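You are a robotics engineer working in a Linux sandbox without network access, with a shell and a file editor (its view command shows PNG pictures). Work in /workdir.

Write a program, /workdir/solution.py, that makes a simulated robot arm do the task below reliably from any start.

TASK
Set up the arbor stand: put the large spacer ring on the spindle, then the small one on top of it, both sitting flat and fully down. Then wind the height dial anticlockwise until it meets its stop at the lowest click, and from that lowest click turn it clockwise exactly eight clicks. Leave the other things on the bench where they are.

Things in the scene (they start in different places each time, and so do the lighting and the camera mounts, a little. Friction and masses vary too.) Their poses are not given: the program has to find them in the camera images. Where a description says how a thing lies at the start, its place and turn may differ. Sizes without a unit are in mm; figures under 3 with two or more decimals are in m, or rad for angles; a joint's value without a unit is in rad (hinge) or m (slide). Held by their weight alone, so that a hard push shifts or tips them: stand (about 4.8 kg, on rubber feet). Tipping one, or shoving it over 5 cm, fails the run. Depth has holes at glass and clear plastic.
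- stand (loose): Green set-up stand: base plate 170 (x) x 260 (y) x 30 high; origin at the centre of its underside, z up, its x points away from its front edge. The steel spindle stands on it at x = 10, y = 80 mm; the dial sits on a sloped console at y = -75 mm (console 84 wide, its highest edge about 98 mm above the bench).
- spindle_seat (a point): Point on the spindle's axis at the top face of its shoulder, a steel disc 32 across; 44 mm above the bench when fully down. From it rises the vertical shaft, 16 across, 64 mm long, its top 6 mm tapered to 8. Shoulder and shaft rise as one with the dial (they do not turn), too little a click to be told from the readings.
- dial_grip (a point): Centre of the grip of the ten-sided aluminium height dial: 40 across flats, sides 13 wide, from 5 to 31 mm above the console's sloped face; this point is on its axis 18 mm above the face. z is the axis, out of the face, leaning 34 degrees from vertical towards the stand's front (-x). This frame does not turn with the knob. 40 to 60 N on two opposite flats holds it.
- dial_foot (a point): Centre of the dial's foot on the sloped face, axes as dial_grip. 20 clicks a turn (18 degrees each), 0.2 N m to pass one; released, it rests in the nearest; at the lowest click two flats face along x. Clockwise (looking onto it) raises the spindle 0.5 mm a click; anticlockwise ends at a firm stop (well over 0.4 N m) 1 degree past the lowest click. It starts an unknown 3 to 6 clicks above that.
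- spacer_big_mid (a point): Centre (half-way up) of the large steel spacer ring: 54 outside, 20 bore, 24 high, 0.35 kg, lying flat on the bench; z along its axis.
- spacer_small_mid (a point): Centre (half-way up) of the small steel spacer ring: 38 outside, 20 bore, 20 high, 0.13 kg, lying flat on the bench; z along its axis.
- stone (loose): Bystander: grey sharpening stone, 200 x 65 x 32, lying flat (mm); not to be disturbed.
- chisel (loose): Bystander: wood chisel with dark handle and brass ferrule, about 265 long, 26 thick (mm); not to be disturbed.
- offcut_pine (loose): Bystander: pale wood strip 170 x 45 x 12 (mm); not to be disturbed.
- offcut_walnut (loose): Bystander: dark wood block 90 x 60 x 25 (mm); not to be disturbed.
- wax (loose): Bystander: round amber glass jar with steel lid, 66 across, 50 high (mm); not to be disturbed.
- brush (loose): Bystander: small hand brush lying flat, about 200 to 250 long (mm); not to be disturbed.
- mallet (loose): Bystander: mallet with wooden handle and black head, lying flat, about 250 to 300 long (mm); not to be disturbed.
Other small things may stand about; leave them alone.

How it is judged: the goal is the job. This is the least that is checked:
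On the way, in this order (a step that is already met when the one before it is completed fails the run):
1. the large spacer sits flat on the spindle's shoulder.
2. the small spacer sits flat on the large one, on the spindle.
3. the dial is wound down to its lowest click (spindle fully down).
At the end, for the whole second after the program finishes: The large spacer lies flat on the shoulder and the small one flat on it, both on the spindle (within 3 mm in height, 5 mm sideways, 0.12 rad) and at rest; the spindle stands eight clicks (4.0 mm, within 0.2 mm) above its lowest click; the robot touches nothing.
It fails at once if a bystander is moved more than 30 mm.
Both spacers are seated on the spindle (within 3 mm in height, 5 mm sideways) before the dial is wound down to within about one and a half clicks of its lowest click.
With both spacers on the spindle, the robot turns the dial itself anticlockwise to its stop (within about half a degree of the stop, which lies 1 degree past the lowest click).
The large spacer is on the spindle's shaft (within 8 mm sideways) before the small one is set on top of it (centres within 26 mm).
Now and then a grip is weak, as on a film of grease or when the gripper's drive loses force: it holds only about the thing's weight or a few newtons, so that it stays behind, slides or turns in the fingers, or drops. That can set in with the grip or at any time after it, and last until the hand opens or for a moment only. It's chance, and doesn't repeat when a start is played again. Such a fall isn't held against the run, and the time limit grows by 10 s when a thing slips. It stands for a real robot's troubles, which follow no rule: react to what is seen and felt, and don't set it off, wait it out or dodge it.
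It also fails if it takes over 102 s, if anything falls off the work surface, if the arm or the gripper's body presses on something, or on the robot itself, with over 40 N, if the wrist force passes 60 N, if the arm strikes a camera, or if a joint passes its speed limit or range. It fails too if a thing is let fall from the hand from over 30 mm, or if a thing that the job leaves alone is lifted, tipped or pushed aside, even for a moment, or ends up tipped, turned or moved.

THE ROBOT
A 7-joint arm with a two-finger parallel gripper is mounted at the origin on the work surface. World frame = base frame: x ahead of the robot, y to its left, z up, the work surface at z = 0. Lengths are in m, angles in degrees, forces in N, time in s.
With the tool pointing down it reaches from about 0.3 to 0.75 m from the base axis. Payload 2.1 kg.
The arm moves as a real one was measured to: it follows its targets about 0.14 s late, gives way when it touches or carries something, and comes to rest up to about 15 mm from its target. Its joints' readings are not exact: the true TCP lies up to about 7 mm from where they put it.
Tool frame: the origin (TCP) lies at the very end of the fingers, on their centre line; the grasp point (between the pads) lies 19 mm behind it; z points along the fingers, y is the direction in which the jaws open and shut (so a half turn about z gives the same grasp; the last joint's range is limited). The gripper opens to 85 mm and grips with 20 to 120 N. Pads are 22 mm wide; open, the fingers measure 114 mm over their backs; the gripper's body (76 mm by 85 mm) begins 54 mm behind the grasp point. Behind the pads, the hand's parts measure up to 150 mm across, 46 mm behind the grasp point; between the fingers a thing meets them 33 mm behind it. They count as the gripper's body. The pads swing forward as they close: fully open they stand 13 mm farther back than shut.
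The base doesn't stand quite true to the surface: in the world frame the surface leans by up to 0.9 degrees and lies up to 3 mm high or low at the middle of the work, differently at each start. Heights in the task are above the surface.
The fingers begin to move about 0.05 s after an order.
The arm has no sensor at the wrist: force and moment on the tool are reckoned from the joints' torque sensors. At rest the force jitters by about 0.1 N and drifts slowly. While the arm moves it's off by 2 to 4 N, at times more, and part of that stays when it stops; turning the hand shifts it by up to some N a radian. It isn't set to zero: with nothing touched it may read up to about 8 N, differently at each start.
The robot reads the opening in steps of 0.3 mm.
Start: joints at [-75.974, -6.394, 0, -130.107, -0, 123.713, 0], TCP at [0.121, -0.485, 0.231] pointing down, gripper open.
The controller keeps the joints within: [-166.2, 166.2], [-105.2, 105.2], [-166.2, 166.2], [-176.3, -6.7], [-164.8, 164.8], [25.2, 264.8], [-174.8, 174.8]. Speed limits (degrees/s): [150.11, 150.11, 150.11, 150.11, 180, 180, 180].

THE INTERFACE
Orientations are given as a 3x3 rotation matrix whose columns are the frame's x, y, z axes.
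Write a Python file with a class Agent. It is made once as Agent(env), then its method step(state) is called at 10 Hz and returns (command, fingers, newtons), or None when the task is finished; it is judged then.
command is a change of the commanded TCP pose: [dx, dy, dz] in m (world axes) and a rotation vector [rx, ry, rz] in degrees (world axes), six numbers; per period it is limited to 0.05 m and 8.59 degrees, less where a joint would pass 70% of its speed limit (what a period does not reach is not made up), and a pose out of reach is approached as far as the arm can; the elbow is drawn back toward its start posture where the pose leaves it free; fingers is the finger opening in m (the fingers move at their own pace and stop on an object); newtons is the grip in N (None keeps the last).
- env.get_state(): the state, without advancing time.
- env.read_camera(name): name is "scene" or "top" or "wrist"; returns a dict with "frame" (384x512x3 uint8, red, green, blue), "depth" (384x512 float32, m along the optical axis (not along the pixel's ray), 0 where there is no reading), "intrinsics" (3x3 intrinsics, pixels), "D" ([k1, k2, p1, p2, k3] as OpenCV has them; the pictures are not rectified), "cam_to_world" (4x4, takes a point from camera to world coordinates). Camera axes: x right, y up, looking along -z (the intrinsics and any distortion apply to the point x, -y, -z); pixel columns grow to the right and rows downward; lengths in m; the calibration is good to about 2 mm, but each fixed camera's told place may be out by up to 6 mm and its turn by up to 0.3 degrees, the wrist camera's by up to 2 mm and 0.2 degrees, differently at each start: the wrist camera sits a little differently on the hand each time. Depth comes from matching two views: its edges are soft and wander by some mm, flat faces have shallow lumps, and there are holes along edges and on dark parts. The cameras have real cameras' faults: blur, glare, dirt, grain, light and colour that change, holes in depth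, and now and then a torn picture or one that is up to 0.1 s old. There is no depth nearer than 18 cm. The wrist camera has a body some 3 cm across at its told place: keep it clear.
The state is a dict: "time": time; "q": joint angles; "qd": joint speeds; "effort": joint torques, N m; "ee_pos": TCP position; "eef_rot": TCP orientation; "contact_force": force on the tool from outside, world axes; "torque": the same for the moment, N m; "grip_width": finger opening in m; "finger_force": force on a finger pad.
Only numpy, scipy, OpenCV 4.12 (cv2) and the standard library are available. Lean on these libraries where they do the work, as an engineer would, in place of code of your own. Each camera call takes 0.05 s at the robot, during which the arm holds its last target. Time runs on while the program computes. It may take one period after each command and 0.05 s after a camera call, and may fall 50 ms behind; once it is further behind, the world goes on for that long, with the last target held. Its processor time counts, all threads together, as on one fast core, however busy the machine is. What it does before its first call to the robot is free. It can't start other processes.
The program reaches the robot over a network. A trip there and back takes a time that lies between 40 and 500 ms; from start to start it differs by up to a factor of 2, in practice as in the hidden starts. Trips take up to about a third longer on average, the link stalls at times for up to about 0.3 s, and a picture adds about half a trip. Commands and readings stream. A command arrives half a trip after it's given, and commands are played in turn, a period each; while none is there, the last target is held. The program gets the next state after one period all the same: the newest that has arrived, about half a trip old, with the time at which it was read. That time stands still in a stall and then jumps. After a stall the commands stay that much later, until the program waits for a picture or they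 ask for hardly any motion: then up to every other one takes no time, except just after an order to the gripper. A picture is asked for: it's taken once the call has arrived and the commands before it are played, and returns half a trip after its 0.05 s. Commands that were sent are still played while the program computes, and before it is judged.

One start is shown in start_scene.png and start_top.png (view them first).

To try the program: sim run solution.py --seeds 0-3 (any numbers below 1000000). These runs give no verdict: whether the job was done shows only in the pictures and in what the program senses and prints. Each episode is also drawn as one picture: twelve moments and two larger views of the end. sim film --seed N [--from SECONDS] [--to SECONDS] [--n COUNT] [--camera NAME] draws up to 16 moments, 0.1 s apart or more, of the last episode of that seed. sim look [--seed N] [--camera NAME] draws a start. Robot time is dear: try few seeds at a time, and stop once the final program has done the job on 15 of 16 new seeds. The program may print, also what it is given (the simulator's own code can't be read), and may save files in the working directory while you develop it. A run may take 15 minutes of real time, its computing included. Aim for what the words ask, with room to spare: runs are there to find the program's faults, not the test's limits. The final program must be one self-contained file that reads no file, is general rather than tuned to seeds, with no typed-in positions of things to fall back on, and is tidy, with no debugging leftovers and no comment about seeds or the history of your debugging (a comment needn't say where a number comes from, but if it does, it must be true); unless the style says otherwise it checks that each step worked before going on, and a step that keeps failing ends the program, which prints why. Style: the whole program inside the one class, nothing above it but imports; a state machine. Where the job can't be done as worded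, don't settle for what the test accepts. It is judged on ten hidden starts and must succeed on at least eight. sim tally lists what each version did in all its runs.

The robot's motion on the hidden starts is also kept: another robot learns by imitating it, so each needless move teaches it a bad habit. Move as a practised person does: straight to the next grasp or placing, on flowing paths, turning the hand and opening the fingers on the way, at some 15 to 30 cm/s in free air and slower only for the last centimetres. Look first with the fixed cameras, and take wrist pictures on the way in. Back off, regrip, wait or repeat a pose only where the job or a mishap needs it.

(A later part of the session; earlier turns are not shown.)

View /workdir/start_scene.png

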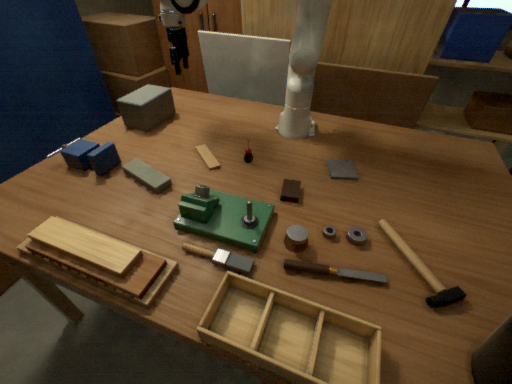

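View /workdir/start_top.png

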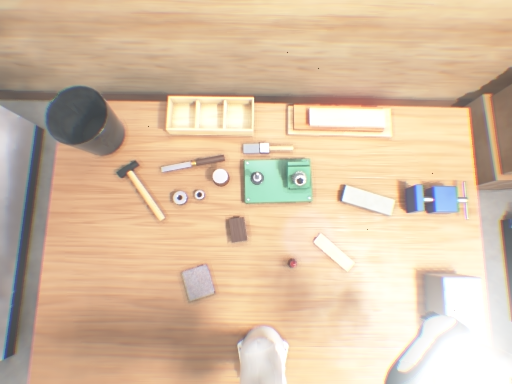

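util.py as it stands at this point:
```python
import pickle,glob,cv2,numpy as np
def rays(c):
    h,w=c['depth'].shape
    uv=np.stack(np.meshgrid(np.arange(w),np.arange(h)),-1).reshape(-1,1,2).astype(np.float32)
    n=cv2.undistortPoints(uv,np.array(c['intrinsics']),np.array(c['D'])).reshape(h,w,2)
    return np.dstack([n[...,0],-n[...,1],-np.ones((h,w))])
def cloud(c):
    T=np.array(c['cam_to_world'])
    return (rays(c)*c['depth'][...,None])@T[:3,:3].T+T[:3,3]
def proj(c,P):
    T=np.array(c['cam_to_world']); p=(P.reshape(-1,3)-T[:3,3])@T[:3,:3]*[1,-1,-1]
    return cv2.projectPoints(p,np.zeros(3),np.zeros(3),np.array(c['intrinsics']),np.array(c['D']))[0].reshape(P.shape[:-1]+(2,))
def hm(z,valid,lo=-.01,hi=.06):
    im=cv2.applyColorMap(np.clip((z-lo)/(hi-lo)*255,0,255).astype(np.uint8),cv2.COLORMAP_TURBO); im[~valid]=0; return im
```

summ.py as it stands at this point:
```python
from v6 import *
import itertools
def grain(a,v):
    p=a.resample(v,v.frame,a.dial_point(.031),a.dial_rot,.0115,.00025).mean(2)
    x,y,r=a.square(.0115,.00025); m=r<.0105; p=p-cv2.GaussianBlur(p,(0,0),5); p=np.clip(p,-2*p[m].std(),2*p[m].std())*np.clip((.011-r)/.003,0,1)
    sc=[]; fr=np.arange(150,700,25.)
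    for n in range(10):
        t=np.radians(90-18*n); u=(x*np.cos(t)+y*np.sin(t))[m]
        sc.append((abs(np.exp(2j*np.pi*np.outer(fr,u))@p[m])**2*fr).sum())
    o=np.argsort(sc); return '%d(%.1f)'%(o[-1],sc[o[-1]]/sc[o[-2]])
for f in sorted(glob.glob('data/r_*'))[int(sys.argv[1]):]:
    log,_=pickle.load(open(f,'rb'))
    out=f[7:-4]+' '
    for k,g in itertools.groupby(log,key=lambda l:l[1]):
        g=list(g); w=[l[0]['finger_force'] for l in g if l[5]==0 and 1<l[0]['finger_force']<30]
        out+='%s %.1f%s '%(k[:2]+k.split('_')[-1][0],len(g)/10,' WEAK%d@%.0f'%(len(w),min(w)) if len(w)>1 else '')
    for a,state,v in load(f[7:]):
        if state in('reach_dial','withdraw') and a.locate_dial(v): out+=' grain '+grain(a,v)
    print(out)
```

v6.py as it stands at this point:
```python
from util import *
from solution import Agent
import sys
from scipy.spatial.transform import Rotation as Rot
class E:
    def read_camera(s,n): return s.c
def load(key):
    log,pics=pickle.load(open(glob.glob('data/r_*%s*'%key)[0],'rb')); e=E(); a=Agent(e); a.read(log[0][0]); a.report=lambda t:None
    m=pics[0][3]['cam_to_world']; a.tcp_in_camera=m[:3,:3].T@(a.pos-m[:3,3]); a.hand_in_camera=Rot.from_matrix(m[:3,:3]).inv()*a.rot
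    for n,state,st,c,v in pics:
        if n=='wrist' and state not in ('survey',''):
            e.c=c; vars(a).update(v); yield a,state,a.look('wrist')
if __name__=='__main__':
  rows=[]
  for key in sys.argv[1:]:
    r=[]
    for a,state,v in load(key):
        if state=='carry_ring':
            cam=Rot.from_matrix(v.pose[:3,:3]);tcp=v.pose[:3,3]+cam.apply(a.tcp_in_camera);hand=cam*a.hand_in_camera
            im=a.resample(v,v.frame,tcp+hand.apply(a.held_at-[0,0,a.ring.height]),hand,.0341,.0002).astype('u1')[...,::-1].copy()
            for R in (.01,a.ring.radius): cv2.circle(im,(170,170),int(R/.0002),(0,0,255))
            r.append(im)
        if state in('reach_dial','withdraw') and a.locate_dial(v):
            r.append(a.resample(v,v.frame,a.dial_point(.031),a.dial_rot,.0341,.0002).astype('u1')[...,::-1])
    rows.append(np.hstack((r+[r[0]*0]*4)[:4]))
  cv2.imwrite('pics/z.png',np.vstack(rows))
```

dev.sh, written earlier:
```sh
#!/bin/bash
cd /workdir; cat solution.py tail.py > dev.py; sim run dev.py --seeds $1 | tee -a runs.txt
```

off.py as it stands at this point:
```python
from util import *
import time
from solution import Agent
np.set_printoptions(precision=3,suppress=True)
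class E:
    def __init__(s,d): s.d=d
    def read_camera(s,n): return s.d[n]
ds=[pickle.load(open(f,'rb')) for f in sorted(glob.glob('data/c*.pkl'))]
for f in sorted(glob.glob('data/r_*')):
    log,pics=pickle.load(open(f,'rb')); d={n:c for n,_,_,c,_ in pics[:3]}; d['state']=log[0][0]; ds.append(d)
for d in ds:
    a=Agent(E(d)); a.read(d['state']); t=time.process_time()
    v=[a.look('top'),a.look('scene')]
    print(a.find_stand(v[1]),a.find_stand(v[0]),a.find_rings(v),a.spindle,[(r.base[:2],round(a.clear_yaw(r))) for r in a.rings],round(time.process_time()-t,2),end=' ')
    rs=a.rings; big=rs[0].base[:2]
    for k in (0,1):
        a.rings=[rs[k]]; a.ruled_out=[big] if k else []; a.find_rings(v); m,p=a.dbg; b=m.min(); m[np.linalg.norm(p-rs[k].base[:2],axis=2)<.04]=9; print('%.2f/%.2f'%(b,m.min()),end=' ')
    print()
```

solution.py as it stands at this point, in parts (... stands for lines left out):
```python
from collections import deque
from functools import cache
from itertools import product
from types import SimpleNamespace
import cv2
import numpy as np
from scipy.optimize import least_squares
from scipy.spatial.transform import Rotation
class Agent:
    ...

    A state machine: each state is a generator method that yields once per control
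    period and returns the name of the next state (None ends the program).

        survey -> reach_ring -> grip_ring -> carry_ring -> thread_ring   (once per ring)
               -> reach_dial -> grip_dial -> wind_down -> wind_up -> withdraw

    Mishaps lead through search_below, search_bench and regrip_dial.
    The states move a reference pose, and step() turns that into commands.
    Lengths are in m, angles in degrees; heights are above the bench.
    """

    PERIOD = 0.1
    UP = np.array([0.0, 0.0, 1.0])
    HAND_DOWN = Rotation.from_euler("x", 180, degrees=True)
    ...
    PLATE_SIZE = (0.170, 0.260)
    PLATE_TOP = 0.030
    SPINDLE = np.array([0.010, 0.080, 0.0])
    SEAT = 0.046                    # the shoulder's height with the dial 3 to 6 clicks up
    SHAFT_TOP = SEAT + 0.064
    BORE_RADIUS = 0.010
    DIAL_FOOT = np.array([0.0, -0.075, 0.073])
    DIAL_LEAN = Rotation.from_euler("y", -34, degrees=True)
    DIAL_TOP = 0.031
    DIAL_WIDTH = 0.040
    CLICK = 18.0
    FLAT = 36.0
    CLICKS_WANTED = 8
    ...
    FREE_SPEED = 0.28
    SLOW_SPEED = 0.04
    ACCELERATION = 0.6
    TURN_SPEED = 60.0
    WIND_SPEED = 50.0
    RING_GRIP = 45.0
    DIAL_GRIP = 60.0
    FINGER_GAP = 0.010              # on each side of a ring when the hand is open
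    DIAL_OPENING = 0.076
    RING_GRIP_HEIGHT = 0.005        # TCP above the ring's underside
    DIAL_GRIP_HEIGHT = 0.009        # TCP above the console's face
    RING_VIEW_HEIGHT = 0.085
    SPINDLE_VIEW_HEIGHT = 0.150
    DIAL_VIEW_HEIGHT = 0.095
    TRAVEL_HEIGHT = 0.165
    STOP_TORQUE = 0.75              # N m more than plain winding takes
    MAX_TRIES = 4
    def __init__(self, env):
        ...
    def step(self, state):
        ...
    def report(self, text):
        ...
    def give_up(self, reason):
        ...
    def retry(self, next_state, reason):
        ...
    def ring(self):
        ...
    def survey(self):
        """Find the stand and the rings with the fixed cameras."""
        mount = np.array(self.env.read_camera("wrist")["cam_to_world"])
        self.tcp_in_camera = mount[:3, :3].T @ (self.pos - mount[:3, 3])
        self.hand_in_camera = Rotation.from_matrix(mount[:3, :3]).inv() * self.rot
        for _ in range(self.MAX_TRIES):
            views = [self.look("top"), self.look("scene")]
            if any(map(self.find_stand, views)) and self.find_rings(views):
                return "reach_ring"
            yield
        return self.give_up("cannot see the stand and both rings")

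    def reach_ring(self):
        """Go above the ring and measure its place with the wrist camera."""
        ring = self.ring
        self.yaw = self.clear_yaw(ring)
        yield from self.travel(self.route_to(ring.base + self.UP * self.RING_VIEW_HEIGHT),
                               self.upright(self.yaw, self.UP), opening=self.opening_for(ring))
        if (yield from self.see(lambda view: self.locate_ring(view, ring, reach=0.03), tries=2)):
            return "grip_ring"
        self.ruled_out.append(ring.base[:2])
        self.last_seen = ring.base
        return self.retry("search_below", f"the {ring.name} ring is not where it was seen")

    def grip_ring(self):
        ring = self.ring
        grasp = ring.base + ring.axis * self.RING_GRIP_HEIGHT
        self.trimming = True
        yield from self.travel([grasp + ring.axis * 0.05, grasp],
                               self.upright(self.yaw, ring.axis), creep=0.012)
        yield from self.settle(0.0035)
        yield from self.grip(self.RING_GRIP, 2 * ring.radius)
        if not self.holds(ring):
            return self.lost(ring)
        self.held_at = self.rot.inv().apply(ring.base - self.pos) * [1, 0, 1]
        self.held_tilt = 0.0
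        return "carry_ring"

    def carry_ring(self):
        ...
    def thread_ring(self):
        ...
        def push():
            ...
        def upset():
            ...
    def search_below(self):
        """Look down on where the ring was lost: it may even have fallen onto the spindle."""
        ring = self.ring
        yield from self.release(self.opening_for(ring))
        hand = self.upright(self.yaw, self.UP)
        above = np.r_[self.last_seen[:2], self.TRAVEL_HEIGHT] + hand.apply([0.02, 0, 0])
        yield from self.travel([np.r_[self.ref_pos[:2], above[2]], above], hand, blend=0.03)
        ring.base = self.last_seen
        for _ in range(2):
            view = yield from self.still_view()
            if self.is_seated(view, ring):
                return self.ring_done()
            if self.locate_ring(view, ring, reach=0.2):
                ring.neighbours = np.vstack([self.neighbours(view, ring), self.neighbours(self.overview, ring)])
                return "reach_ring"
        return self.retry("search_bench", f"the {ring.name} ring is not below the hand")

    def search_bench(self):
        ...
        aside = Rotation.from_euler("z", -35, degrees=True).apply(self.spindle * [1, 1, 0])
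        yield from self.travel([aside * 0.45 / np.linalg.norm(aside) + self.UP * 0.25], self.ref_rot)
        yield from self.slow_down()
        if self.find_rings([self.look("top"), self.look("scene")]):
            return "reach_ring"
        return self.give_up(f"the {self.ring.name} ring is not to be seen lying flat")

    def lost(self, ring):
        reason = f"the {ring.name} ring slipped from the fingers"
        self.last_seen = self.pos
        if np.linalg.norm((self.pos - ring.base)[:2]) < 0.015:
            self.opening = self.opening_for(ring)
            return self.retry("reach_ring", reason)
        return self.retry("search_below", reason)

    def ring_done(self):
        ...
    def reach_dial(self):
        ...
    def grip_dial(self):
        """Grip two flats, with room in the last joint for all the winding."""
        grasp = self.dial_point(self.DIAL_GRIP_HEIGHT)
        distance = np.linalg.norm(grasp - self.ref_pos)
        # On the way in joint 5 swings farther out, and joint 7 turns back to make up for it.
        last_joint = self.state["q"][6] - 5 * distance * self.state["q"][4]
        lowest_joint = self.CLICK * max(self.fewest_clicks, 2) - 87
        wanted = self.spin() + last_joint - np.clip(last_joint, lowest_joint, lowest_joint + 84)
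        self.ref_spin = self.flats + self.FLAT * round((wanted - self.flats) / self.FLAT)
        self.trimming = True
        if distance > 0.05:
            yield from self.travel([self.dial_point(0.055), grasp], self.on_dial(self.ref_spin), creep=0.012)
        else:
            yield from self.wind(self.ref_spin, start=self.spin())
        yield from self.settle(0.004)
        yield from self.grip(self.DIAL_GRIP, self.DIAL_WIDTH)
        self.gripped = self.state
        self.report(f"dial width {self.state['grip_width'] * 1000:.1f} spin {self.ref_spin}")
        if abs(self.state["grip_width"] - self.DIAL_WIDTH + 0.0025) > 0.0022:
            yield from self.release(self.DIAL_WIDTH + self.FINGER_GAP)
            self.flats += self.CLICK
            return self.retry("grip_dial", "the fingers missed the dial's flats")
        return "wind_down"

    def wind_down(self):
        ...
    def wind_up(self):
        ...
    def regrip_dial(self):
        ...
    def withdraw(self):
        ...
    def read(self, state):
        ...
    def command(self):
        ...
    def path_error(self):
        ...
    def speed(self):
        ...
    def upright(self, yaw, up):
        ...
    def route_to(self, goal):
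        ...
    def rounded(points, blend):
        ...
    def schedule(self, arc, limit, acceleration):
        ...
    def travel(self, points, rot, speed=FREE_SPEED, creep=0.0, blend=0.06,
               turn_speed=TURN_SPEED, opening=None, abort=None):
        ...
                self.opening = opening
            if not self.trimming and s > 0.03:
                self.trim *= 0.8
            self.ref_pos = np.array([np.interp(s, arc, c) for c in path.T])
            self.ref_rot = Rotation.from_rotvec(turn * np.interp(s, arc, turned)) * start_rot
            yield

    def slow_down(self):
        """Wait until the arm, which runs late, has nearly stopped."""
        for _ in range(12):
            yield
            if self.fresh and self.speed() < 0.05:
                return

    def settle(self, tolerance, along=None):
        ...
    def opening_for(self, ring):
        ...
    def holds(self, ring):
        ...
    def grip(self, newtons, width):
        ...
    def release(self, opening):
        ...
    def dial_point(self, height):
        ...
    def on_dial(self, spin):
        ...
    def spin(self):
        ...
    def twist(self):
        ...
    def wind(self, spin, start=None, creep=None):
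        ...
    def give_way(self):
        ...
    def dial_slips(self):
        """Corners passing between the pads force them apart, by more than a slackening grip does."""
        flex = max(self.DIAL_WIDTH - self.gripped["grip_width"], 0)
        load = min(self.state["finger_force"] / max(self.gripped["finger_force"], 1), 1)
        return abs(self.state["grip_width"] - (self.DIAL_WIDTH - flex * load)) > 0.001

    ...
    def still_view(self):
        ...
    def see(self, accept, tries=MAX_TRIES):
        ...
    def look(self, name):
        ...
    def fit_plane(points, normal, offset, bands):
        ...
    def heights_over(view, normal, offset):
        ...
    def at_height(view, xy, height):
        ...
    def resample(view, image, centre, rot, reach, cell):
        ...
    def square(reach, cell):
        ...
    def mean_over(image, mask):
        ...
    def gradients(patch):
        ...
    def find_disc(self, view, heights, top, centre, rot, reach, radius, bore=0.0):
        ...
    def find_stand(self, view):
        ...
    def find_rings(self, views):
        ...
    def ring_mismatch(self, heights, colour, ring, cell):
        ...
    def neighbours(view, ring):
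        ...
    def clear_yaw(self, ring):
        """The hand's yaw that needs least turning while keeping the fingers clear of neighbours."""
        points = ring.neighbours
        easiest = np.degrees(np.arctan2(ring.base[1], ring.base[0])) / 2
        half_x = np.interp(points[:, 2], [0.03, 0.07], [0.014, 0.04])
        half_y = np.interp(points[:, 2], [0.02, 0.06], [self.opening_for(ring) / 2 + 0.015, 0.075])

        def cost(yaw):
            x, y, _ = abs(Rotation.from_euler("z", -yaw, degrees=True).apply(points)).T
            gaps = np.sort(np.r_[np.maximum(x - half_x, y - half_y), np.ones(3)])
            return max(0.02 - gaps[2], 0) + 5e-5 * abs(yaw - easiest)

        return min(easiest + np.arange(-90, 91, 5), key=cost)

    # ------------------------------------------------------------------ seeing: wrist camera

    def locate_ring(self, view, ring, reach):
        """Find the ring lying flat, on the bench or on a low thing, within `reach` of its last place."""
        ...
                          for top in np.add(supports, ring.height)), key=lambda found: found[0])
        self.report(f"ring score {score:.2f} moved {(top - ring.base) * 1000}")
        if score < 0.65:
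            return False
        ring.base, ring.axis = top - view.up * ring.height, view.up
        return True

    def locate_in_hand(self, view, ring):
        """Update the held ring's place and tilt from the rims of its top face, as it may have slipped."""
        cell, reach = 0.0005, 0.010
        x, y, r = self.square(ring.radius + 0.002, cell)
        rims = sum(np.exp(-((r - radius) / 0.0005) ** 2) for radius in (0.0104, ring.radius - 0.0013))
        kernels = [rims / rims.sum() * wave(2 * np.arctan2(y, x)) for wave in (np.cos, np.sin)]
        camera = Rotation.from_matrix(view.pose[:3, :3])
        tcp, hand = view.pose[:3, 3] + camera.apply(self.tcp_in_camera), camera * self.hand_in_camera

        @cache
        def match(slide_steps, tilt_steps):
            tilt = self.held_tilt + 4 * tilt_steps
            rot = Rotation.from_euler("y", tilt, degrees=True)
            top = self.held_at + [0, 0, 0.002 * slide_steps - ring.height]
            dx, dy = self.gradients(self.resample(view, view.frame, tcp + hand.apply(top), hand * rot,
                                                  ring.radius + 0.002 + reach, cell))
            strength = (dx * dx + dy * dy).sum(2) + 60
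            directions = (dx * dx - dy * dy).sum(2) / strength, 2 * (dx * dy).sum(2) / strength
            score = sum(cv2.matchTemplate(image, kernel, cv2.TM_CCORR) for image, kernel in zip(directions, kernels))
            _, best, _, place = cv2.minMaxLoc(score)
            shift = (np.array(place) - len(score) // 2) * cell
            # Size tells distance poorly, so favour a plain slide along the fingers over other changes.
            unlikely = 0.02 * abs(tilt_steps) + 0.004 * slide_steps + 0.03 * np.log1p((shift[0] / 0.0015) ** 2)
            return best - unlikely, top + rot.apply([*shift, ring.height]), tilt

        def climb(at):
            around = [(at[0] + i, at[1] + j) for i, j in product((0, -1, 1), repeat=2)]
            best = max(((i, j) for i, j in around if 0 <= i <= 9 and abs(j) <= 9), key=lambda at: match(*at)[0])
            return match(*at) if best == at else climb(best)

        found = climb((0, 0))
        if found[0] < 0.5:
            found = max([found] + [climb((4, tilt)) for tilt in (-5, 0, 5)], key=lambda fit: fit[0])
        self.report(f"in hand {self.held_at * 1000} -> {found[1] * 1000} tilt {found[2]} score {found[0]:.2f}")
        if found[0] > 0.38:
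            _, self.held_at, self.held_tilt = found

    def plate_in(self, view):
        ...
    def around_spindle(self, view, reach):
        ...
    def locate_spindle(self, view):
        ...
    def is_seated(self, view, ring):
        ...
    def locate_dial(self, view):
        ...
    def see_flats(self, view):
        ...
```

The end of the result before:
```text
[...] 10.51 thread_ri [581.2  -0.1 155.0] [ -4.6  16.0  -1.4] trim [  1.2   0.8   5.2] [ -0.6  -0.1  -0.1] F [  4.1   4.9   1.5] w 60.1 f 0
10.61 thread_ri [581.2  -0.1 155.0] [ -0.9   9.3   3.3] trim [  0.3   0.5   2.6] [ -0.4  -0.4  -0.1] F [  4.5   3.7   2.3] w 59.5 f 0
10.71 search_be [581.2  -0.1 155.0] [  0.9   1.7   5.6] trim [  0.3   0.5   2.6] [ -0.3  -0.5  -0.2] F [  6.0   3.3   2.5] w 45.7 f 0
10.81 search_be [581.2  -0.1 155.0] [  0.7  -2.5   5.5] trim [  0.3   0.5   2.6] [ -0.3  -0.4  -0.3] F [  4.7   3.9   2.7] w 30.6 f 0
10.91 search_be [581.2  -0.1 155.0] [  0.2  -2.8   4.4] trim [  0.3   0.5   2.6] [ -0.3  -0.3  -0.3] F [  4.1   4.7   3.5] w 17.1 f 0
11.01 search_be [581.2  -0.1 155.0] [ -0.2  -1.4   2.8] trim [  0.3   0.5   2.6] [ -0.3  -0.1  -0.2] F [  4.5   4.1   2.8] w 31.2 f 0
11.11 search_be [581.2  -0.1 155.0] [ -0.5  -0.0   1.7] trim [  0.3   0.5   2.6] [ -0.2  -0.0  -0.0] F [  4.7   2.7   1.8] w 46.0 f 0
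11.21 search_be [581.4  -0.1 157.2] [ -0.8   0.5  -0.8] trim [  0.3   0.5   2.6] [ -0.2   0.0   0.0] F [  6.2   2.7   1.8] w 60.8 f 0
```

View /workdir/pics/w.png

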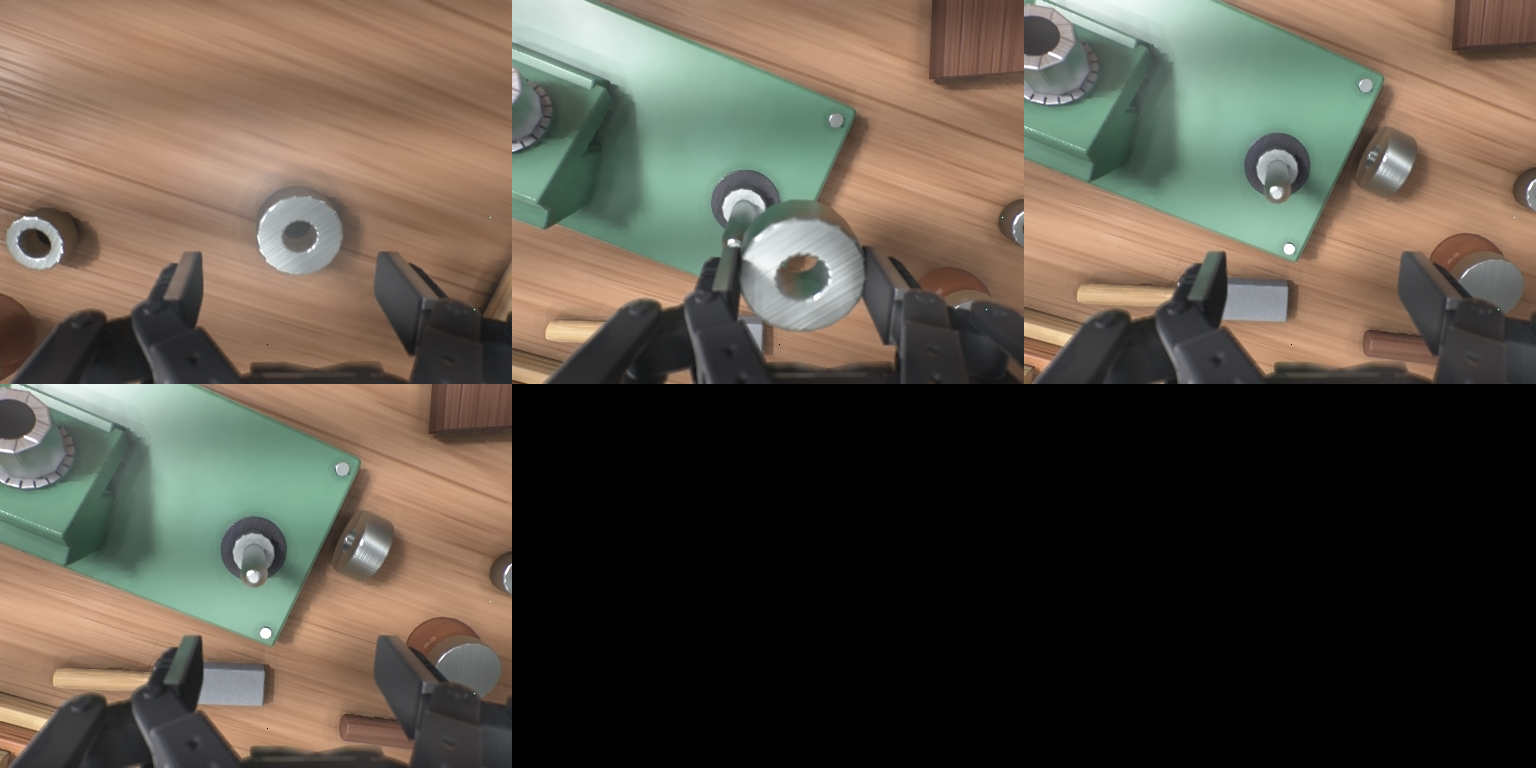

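```bash
cd /workdir; cat > s2.py <<'E'
from util import *
import itertools,collections,sys
np.set_printoptions(precision=0,suppress=True)
for f in sorted(glob.glob('data/r_*'))[int(sys.argv[1]):]:
    log,_=pickle.load(open(f,'rb'))
    G=[(k,list(g)) for k,g in itertools.groupby(log,key=lambda l:l[1])]
    for i,(k,g) in enumerate(G):
        if k=='grip_dial' and G[i-1][0]=='reach_dial' and i+1<len(G):
            w=[l for kk,gg in G[i:] if 'wind' in kk for l in gg if l[5]==0]
            h,e=g[0],g[-1]
            print(f[7:-4],'hover',h[0]['q'][[1,4,5,6]],'%.0f'%h[7],'grip',e[0]['q'][4:],'%.0f'%e[7],'dq7 %.0f'%(e[0]['q'][6]+e[7]-h[0]['q'][6]-h[7]),'q7 %.0f %.0f'%(min(l[0]['q'][6] for l in w),max(l[0]['q'][6] for l in w)),dict(collections.Counter(round(l[0]['grip_width']*1000,1) for l in w)),'F %.0f'%max(np.linalg.norm(l[0]['contact_force']-e[0]['contact_force']) for l in w))
E
python3 s2.py 0; python3 summ.py 22
```

```text
25636_5124 hover [ -1.  76. 178. -60.] -18 grip [101. 174. -35.] -71 dq7 -28 q7 -90 54 {38.6: 52} F 13
26480_10054 hover [  5.  73. 178. -38.] -36 grip [108. 177. -38.] -71 dq7 -34 q7 -126 13 {38.6: 69} F 8
26481_10056 hover [  8.  63. 169. -41.] -37 grip [ 80. 174. -25.] -71 dq7 -18 q7 -110 29 {38.6: 69} F 11
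26482_10057 hover [  2.  69. 167. -51.] -37 grip [ 94. 168. -42.] -70 dq7 -24 q7 -134 10 {38.6: 67} F 11
26485_10055 hover [  1.  49. 182. -29.] -16 grip [115. 177. -72.] -35 dq7 -62 q7 -156 -25 {38.6: 71} F 11
26697_14056 hover [ -8.  72. 176. -50.] -36 grip [105. 169. -28.] -89 dq7 -31 q7 -103 39 {38.6: 58} F 13
26741_15533 hover [ 14.  56. 165. -42.] -38 grip [ 61. 170. -15.] -71 dq7 -6 q7 -75 41 {38.6: 67} F 7
26836_16994 hover [  1. -17. 188.  21.] -8 grip [-15. 199.  29.] -18 dq7 -2 q7 -50 62 {38.6: 12, 38.3: 49} F 25
27034_22238 hover [ -2.  74. 179. -42.] -36 grip [107. 174. -23.] -88 dq7 -34 q7 -131 9 {38.6: 71} F 33
27035_22241 hover [  7.  70. 180. -36.] -37 grip [ 99. 178. -15.] -88 dq7 -30 q7 -122 19 {38.6: 70} F 6
27043_22240 hover [  1.  73. 179. -39.] -35 grip [111. 174. -24.] -89 dq7 -39 q7 -95 44 {38.6: 58} F 9
27213_24806 hover [ -6.  85. 179. -54.] -36 grip [118. 172. -35.] -89 dq7 -34 q7 -107 35 {38.6: 57} F 13
27213_24809 hover [  1. -15. 187.  20.] -9 grip [-15. 199.  29.] -18 dq7 -1 q7 -40 67 {38.6: 60} F 12
27220_24810 hover [  9.  62. 178. -31.] -36 grip [ 85. 183. -39.] -53 dq7 -25 q7 -113 30 {38.3: 57} F 9
27278_24807 hover [  2.  75. 177. -44.] -36 grip [100. 174. -37.] -70 dq7 -27 q7 -129 15 {38.6: 76} F 12
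27385_26567 hover [ 14.  56. 163. -45.] -37 grip [ 66. 168. -21.] -71 dq7 -10 q7 -90 34 {38.6: 68} F 7
27687_29896 hover [ -2.  76. 183. -43.] -29 grip [121. 175. -28.] -90 dq7 -45 q7 -132 5 {38.3: 80} F 11
27704_29891 hover [ 10.  62. 170. -42.] -36 grip [ 79. 173.  -6.] -89 dq7 -18 q7 -107 27 {38.3: 80} F 8
27712_29888 hover [  1. -49. 183.  43.] 2 grip [-121.  174.   88.] 17 dq7 59 q7 -13 106 {38.3: 75} F 10
27760_31603 hover [  2.  66. 181. -35.] -27 grip [116. 175. -40.] -72 dq7 -49 q7 -123 9 {38.6: 72} F 9
27896_32636 hover [ 10.  61. 168. -44.] -37 grip [ 77. 173.  -8.] -89 dq7 -17 q7 -105 70 {38.6: 116} F 10
27897_632 hover [ -1.  77. 178. -45.] -36 grip [107. 175. -22.] -89 dq7 -30 q7 -95 46 {38.6: 68} F 10
27907_717 hover [  3.  50. 183. -28.] -19 grip [111. 177. -87.] -18 dq7 -58 q7 -157 36 {39.3: 25, 38.6: 53} F 37
27583_29889 rer 4.4 grr 1.8 car 2.5 thr 0.6 seb 1.4 seb 2.3 
27687_29896 rer 4.2 grr 1.6 car 0.7 rer 0.9 grr 1.6 car 2.1 thr 2.4 rer 2.8 grr 1.5 car 2.5 thr 2.8 red 3.0 grd 2.7 wid 4.4 wiu 3.9 wiw 1.2  grain 6(24.9) grain 8(38.5)
27704_29891 rer 4.0 grr 2.1 car 2.5 thr 3.2 rer 2.9 grr 1.6 car 1.1 seb 1.5 rer 1.9 grr 1.8 car 2.4 thr 2.3 red 2.2 grd 2.9 wid 4.3 wiu 4.1 wiw 1.3  grain 6(6.4) grain 8(11.4)
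27712_29888 rer 3.8 grr 1.7 car 2.1 thr 0.1 seb 1.1 rer 2.0 grr 2.5 car 2.1 thr 3.0 rer 2.7 grr 1.6 car 2.6 thr 2.5 red 2.1 grd 4.0 wid 3.9 wiu 3.9 wiw 1.3  grain 6(18.3) grain 8(17.1)
27760_31603 rer 3.9 grr 1.7 car 2.1 thr 2.4 rer 2.6 grr 1.6 car 2.4 thr 1.1 seb 1.3 red 2.3 grd 3.0 wid 3.6 wiu 3.9 wiw 1.2  grain 5(39.2) grain 8(12.3)
27896_32636 rer 3.9 grr 1.7 car 2.0 thr 2.7 rer 2.4 grr 1.7 car 2.3 thr 2.5 red 2.0 grd 2.7 wid 4.0 wiu 1.3 red 1.0 grd 1.2 wid 2.6 wiu 4.1 wiw 1.4  grain 6(28.5) grain 8(57.0)
27897_632 rer 4.0 grr 1.5 car 2.2 thr 4.0 rer 2.8 grr 1.6 car 2.5 thr 2.9 red 3.1 grd 2.9 wid 0.7 red 0.9 grd 1.0 wid 2.6 wiu 3.7 wiw 1.2  grain 4(32.7) grain 9(1.1)
27907_717 rer 4.4 grr 1.6 car 2.5 thr 2.5 rer 2.1 grr 1.7 car 2.0 thr 2.4 red 2.2 grd 3.3 wid 2.5 red 0.3 grd 2.8 wid 1.7 wiu 3.9 wiw 1.2  grain 5(6.8) grain 8(1.3)
```

```bash
cd /workdir; python3 - <<'E'
s=open('solution.py').read()
def rep(a,b):
    global s
    assert s.count(a)==1,a
    s=s.replace(a,b)
rep('''        # On the way in joint 5 swings farther out, and joint 7 turns back to make up for it.
        last_joint = self.state["q"][6] - 5 * distance * self.state["q"][4]
''','''        *_, forearm_joint, wrist_joint, last_joint = self.state["q"]
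        if distance > 0.05 and abs(forearm_joint) > 30:
            # With the wrist nearly straight the forearm rolls on the way in, and the last joint turns back.
            rolled = np.copysign(np.interp(wrist_joint, [160, 182], [60, 118]), forearm_joint)
            last_joint -= rolled - forearm_joint
''')
rep('''        self.report(f"dial width {self.state['grip_width'] * 1000:.1f} spin {self.ref_spin}")
        if abs(self.state["grip_width"] - self.DIAL_WIDTH + 0.0025) > 0.0022:
''','''        # The pads give a little: flats read about 38.5 mm and corners 39.3 mm.
        if not 0.035 < self.state["grip_width"] < 0.0391:
''')
rep('''        return abs(self.state["grip_width"] - (self.DIAL_WIDTH - flex * load)) > 0.001
''','''        spread = self.state["grip_width"] - (self.DIAL_WIDTH - flex * load)
        return not -0.002 < spread < 0.0005 + 0.0004 * (1 - load)
''')
rep('''        grasp = ring.base + ring.axis * self.RING_GRIP_HEIGHT
        self.trimming = True
        yield from self.travel([grasp + ring.axis * 0.05, grasp],
                               self.upright(self.yaw, ring.axis), creep=0.012)
        yield from self.settle(0.0035)
        yield from self.grip(self.RING_GRIP, 2 * ring.radius)
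        if not self.holds(ring):
''','''        yield from self.take(ring, ring.base + ring.axis * self.RING_GRIP_HEIGHT, ring.axis)
        if not self.holds(ring):
''')
rep('''    def grip_ring(self):
''','''    def grip_ring(self):
        """Go down round the ring and grip it across its diameter."""
''')
rep('''    def lost(self, ring):
''','''    def lay_ring(self):
        """Pick up a ring that stands on its edge, and tip it over where it lay at first."""
        ring = self.ring
        depth = 0.008               # of the TCP beyond the ring's centre
        grasp = ring.base + self.UP * (ring.radius - depth)
        yield from self.travel(self.route_to(grasp + self.UP * 0.09), self.upright(self.yaw, self.UP))
        yield from self.take(ring, grasp, self.UP)
        self.yaw = ring.home_yaw
        lean = np.radians(38)
        hand = self.upright(self.yaw, self.UP) * Rotation.from_euler("y", -lean)
        height = ring.radius * np.cos(lean) + ring.height / 2 * np.sin(lean) + 0.004
        centre = ring.home + self.upright(self.yaw, self.UP).apply([-0.015, 0, -height])
        place = centre + hand.apply([0, 0, depth])
        yield from self.travel(self.route_to(place + self.UP * 0.07), hand, abort=lambda: not self.holds(ring))
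        if not self.holds(ring):
            return self.lost(ring)
        yield from self.lower_to(place, hand)
        yield from self.release(self.opening_for(ring))
        ring.base = ring.home
        ring.neighbours = self.neighbours(self.overview, ring)
        return "reach_ring"

    def take(self, ring, grasp, up):
        yield from self.lower_to(grasp, self.upright(self.yaw, up))
        yield from self.grip(self.RING_GRIP, 2 * ring.radius)

    def lost(self, ring):
''')
rep('''    def slow_down(self):
''','''    def lower_to(self, goal, hand):
        """Come straight down to `goal`, and no farther than where something is in the way."""
        free_force = self.force

        def blocked():
            return (self.force - free_force)[2] > 14

        self.trimming = True
        yield from self.travel([goal + self.UP * 0.05, goal], hand, creep=0.012, abort=blocked)
        if blocked():
            self.ref_pos = self.pos
        yield from self.settle(0.0035)

    def slow_down(self):
''')
rep('''                return "reach_ring"
        return self.retry("search_bench"''','''                return "reach_ring"
            if self.locate_on_edge(view, ring, reach=0.2):
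                return self.retry("lay_ring", f"the {ring.name} ring stands on its edge")
        return self.retry("search_bench"''')
rep('''            if any(map(self.find_stand, views)) and self.find_rings(views):
''','''            if any(map(self.find_stand, views)) and self.find_rings(views):
                for ring in self.rings:
                    ring.home, ring.home_yaw = ring.base, self.clear_yaw(ring)
''')
rep('''        if (yield from self.see(lambda view: self.locate_ring(view, ring, reach=0.03), tries=2)):
''','''        at_home = ring.base is ring.home
        if (yield from self.see(lambda view: self.locate_ring(view, ring, reach=0.03), tries=2)):
            if at_home:
                ring.home = ring.base
''')
rep('''    def locate_in_hand(self''','''    def locate_on_edge(self, view, ring, reach):
        """Find the ring standing on its edge, and the yaw at which the jaws span its diameter."""
        rot = Rotation.from_rotvec(np.cross(self.UP, view.up))
        for support in (0.0, self.PLATE_TOP):
            top = support + 2 * ring.radius - 0.001
            score, crest = self.find_disc(view, view.heights, top, self.at_height(view, ring.base[:2], top),
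                                          rot, reach, ring.height / 2 + 0.002)
            centre = crest - view.up * (ring.radius - 0.001)
            points = view.points[view.valid & (view.heights > top - 0.3 * ring.radius)] - centre
            points = points[np.linalg.norm(points, axis=1) < ring.radius + 0.008]
            if score < 0.5 or len(points) < 100:
                continue
            yaws = np.degrees(np.arctan2(centre[1], centre[0])) + np.arange(-90, 90, 2)
            spans = points[:, :2] @ [-np.sin(np.radians(yaws)), np.cos(np.radians(yaws))]
            misfits = np.minimum(abs(np.hypot(spans, points[:, 2:]) - ring.radius), 0.003).mean(0)
            self.report(f"edge {score:.2f} {misfits.min() * 1000:.2f} {misfits.max() * 1000:.2f} {yaws[np.argmin(misfits)]:.0f} {centre * 1000}")
            if misfits.min() < min(0.0015, 0.75 * misfits.max()):
                ring.base, self.yaw = centre - view.up * ring.radius, yaws[np.argmin(misfits)]
                return True
        return False

    def locate_in_hand(self''')
rep('''        return min(easiest + np.arange(-90, 91, 5), key=cost)''','''        y = min(easiest + np.arange(-90, 91, 5), key=cost)
        self.clr = 20 - 1000 * (cost(y) - 5e-5 * abs(y - easiest))
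        return min(easiest + np.arange(-90, 91, 5), key=cost)''')
rep("Mishaps lead through search_below, search_bench and regrip_dial.","Mishaps lead through search_below, search_bench, lay_ring and regrip_dial.")
open('solution.py','w').write(s)
E
cat > o3.py <<'E'
from v6 import *
np.set_printoptions(precision=1,suppress=True)
for key in sys.argv[1:]:
    for a,state,v in load(key):
        if state=='search_below':
            a.report=print; st=a.state
            for r in a.rings:
                r.base=v.pose[:3,3]+[.07,0,0]; print(key,r.name,a.locate_on_edge(v,r,.2))
E
python3 o3.py 29889 29888 29891 31603
sed -i 's/round(a.clear_yaw(r)))/round(a.clear_yaw(r)),round(a.clr))/' off.py; python3 off.py | sed 's/array//g' | awk '!s[$5$6]++'
```

```text
edge 0.86 1.28 2.06 85 [557.4  65.2  33.3]
29889 large True
edge 0.52 2.13 2.24 -75 [ 561.7 -132.9   56.7]
29889 small False
edge 0.88 1.24 2.09 87 [557.9  66.8  33.3]
29889 large True
edge 0.54 2.20 2.24 26 [ 559.8 -134.6   56.6]
29889 small False
edge 0.56 1.46 1.83 0 [631.3 -88.   59. ]
29888 large False
edge 0.54 2.08 2.24 -85 [575.3 -71.3  50.2]
29888 small False
29891 large False
29891 small False
edge 0.56 2.29 2.36 67 [ 585.4 -153.7   58.9]
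31603 large False
edge 0.50 2.26 2.30 46 [ 565.3 -144.2   50.6]
31603 small False
True True True [ 0.595 -0.112 -0.002] [(([0.54 , 0.321]), 15, 20), (([0.477, 0.222]), 12, 20)] 1.15 -0.56/-0.06 0.04/0.76 
True True True [0.618 0.068 0.005] [(([0.507, 0.363]), 18, 20), (([0.501, 0.18 ]), 10, 20)] 1.15 -0.55/0.32 -0.26/0.89 
True True True [ 0.63  -0.034 -0.004] [(([0.396, 0.249]), 16, 20), (([0.501, 0.363]), 18, 20)] 1.11 -0.47/0.34 -0.29/0.68 
True True True [ 0.57  -0.072  0.01 ] [(([0.501, 0.276]), 59, 20), (([0.42 , 0.246]), 15, 20)] 1.07 -0.49/0.22 -0.25/0.78 
True True True [ 0.607 -0.005  0.005] [(([0.492, 0.357]), 18, 20), (([0.492, 0.222]), 12, 20)] 1.1 -0.50/0.11 -0.29/0.92 
True True True [ 0.618 -0.058 -0.   ] [(([0.453, 0.162]), -40, 20), (([0.486, 0.333]), 17, 20)] 1.06 -0.50/0.32 -0.20/0.87 
True True True [0.525 0.03  0.003] [(([0.51 , 0.207]), 11, 20), (([0.477, 0.312]), 17, 20)] 1.09 -0.49/0.08 -0.23/0.66 
True True True [ 0.571 -0.006  0.01 ] [(([0.519, 0.159]), 9, 20), (([0.534, 0.378]), 18, 20)] 1.02 -0.31/0.14 -0.18/0.94 
True True True [ 0.592 -0.037  0.001] [(([0.519, 0.288]), 15, 20), (([0.423, 0.219]), 14, 20)] 1.1 -0.52/0.23 -0.22/1.02 
True True True [ 0.658 -0.081  0.002] [(([0.513, 0.249]), -67, 20), (([0.489, 0.375]), 19, 20)] 1.06 -0.35/0.14 -0.37/0.72 
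True True True [ 0.572 -0.008  0.01 ] [(([0.519, 0.159]), 9, 20), (([0.531, 0.381]), 18, 20)] 1.06 -0.44/0.20 -0.18/1.03 
True True True [ 0.632 -0.034 -0.005] [(([0.396, 0.246]), 16, 20), (([0.498, 0.363]), 18, 20)] 1.04 -0.49/0.19 -0.26/0.87 
True True True [ 0.592 -0.038  0.001] [(([0.522, 0.288]), 14, 20), (([0.423, 0.219]), 14, 20)] 1.09 -0.52/0.04 -0.22/1.01 
True True True [ 0.584 -0.084 -0.002] [(([0.438, 0.396]), 21, 20), (([0.54 , 0.195]), 10, 20)] 1.05 -0.38/0.17 -0.30/0.91 
False True True [ 0.526 -0.091  0.001] [(([0.504, 0.228]), 12, 20), (([0.528, 0.327]), 81, 15)] 1.09 -0.50/0.15 -0.31/0.91 
True True True [ 0.659 -0.08   0.002] [(([0.513, 0.249]), 13, 20), (([0.489, 0.378]), 19, 20)] 1.13 -0.52/0.25 -0.34/0.67 
True True True [0.626 0.045 0.005] [(([0.567, 0.339]), 15, 20), (([0.525, 0.252]), -2, 20)] 1.07 -0.56/0.20 -0.28/0.89 
True True True [ 0.65  -0.036  0.   ] [(([0.51 , 0.348]), 42, 20), (([0.444, 0.174]), 21, 20)] 0.99 -0.36/0.28 -0.02/0.89 
True True True [ 0.638 -0.074  0.006] [(([0.534, 0.21 ]), 11, 20), (([0.447, 0.303]), 17, 20)] 0.96 -0.54/0.03 -0.30/1.00 
True True True [ 0.58  -0.023  0.006] [(([0.468, 0.36 ]), 19, 20), (([0.531, 0.201]), 10, 20)] 0.95 -0.47/0.21 -0.14/0.99 
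True True True [ 0.588 -0.028 -0.007] [(([0.483, 0.252]), 14, 20), (([0.537, 0.384]), 53, 13)] 0.98 -0.44/0.24 -0.20/1.05 
True True True [ 0.619 -0.118 -0.006] [(([0.462, 0.24 ]), 14, 20), (([0.543, 0.306]), 15, 20)] 1.04 -0.54/0.39 -0.16/0.97 
True True True [ 0.614  0.046 -0.003] [(([0.498, 0.18 ]), -5, 20), (([0.462, 0.402]), 21, 20)] 0.97 -0.49/0.15 -0.19/0.72 
True True True [ 0.608 -0.023  0.003] [(([0.498, 0.216]), 12, 20), (([0.486, 0.324]), 17, 20)] 0.96 -0.43/0.08 -0.15/0.84 
False True True [0.63  0.019 0.015] [(([0.51 , 0.213]), 1, 20), (([0.459, 0.282]), -9, 20)] 1.01 -0.54/0.06 -0.20/1.04 
True True True [ 0.576 -0.075  0.013] [(([0.558, 0.264]), -37, 20), (([0.543, 0.336]), 76, 20)] 0.97 -0.49/0.04 -0.27/0.90 
True True True [0.618 0.019 0.004] [(([0.441, 0.396]), 21, 20), (([0.468, 0.222]), 13, 20)] 1.02 -0.48/-0.20 -0.04/0.71
```

```bash
cd /workdir; sed -i 's/if score < 0.5 or len(points) < 100/if score < 0.62 or len(points) < 100/; s/if misfits.min() < min(0.0015, 0.75 \* misfits.max())/if misfits.min() < min(0.0017, 0.78 * misfits.max())/' solution.py
F="drawn|spindle n|in hand|seated\?|dial score|printed|flats 0"
./dev.sh 16-16 "[('thread_ring',0,1,4,.06)]" | grep -v -E "$F"
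./dev.sh 23-26 "[('thread_ring',1,1,4,.044),('thread_ring',0,3,6,.06),('thread_ring',1,4,7,.044),('carry_ring',1,17,20,.044)]" | grep -v -E "$F"
```

```text
seed 16: ran (45.43 s, 0.68 s of it while the program computed)
  peaks (forces smoothed over 0.04 s; joint_speed as a share of its limit): {'wrist_N': 13.51, 'joint_speed': 0.67}
      5.3 s  ring score 0.96 moved [ 4.  11.  27.4]
    FORCED ('thread_ring', 0, 1, 4, 0.06) [0.6 0.  0.1]
     10.7 s  the large ring slipped from the fingers -> search_below
     12.0 s  ring score 0.96 moved [ -25.   111.  -130.4]
     14.2 s  ring score 0.97 moved [-1.1  2.1 24.2]
     20.9 s  large ring set down, +0.5 mm from the height expected
     23.3 s  ring score 0.96 moved [ 2.5 14.5 22.7]
     29.5 s  small ring set down, -1.4 mm from the height expected
     38.3 s  stop felt after 5 clicks (1.26 N m) 2.3
     42.0 s  turned 7.9 clicks clockwise
     43.7 s  done
    data/r_28367_7344.pkl
1 run
seed 23: ran (46.08 s, 0.36 s of it while the program computed)
  peaks (forces smoothed over 0.04 s; joint_speed as a share of its limit): {'wrist_N': 18.99, 'joint_speed': 0.68}
      5.0 s  ring score 0.98 moved [-2.5 13.5 22.7]
     12.9 s  large ring set down, +0.5 mm from the height expected
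     15.0 s  ring score 0.95 moved [ 3.5 14.5 18.1]
    FORCED ('thread_ring', 1, 4, 7, 0.044) [0.6 0.  0.2]
     19.5 s  the small ring slipped from the fingers -> search_below
     20.6 s  ring score 0.96 moved [ -42.  140. -125.]
     23.1 s  ring score 0.98 moved [-1.5 -0.  20.9]
     29.2 s  small ring set down, +0.3 mm from the height expected
     38.4 s  stop felt after 4 clicks (0.85 N m) 4.2
     42.3 s  turned 7.9 clicks clockwise
     44.3 s  done
    data/r_28571_8354.pkl
seed 24: ran (54.1 s, 0.68 s of it while the program computed)
  peaks (forces smoothed over 0.04 s; joint_speed as a share of its limit): {'wrist_N': 35.93, 'joint_speed': 0.58}
      5.3 s  ring score 0.98 moved [ 2.9 -5.1 33.5]
    FORCED ('thread_ring', 0, 3, 6, 0.06) [ 0.5 -0.   0.1]
     11.4 s  the large ring slipped from the fingers -> search_below
     12.7 s  ring score 0.98 moved [ -18.    84.  -111.6]
     14.6 s  ring score 0.97 moved [-0.5  1.  24.7]
     16.7 s  the large ring slipped from the fingers -> reach_ring
     17.7 s  ring score 0.97 moved [ 0.3  2.  24. ]
     19.8 s  the large ring slipped from the fingers -> reach_ring
     20.8 s  ring score 0.98 moved [ 2.   1.7 24.1]
     30.5 s  large ring set down, +0.2 mm from the height expected
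     33.0 s  ring score 0.98 moved [ 8.  -6.8 29.6]
     39.2 s  small ring set down, -0.3 mm from the height expected
     46.7 s  stop felt after 3 clicks (0.83 N m) 2.9
     50.5 s  turned 7.9 clicks clockwise
     52.3 s  done
    data/r_28603_8355.pkl
seed 25: ran (42.59 s, 0.41 s of it while the program computed)
  peaks (forces smoothed over 0.04 s; joint_speed as a share of its limit): {'wrist_N': 10.33, 'joint_speed': 0.6}
      4.8 s  ring score 0.97 moved [ 5.   2.  39.1]
     11.8 s  large ring set down, +0.1 mm from the height expected
     14.9 s  ring score 0.96 moved [ 9.5  5.5 35.5]
    FORCED ('carry_ring', 1, 17, 20, 0.044) [0.5 0.1 0.1]
     18.5 s  the small ring slipped from the fingers -> search_below
     19.8 s  ring score 0.87 moved [  13.   -22.  -125.2]
     21.6 s  ring score 0.97 moved [-1.5 -0.5 19.8]
     27.9 s  small ring set down, -0.1 mm from the height expected
     35.9 s  stop felt after 4 clicks (0.82 N m) 3.0
     39.6 s  turned 8.0 clicks clockwise
     41.0 s  done
    data/r_28568_8353.pkl
seed 26: ran (48.24 s, 1.13 s of it while the program computed)
  peaks (forces smoothed over 0.04 s; joint_speed as a share of its limit): {'wrist_N': 13.83, 'joint_speed': 0.49}
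      5.1 s  ring score 0.96 moved [ 7.1  7.3 30.8]
     12.6 s  large ring set down, +0.2 mm from the height expected
     15.5 s  ring score 0.96 moved [ 7.7  2.3 26. ]
    FORCED ('thread_ring', 1, 1, 4, 0.044) [0.6 0.  0.1]
     20.9 s  the small ring slipped from the fingers -> search_below
     22.1 s  ring score 0.84 moved [  -6.7  168.7 -130.1]
     24.3 s  ring score 0.87 moved [-1.5  4.5 20.4]
     31.7 s  small ring set down, -1.5 mm from the height expected
     41.6 s  stop felt after 5 clicks (1.75 N m) 1.2
     45.2 s  turned 7.9 clicks clockwise
     46.6 s  done
    data/r_28591_8352.pkl
4 run
```

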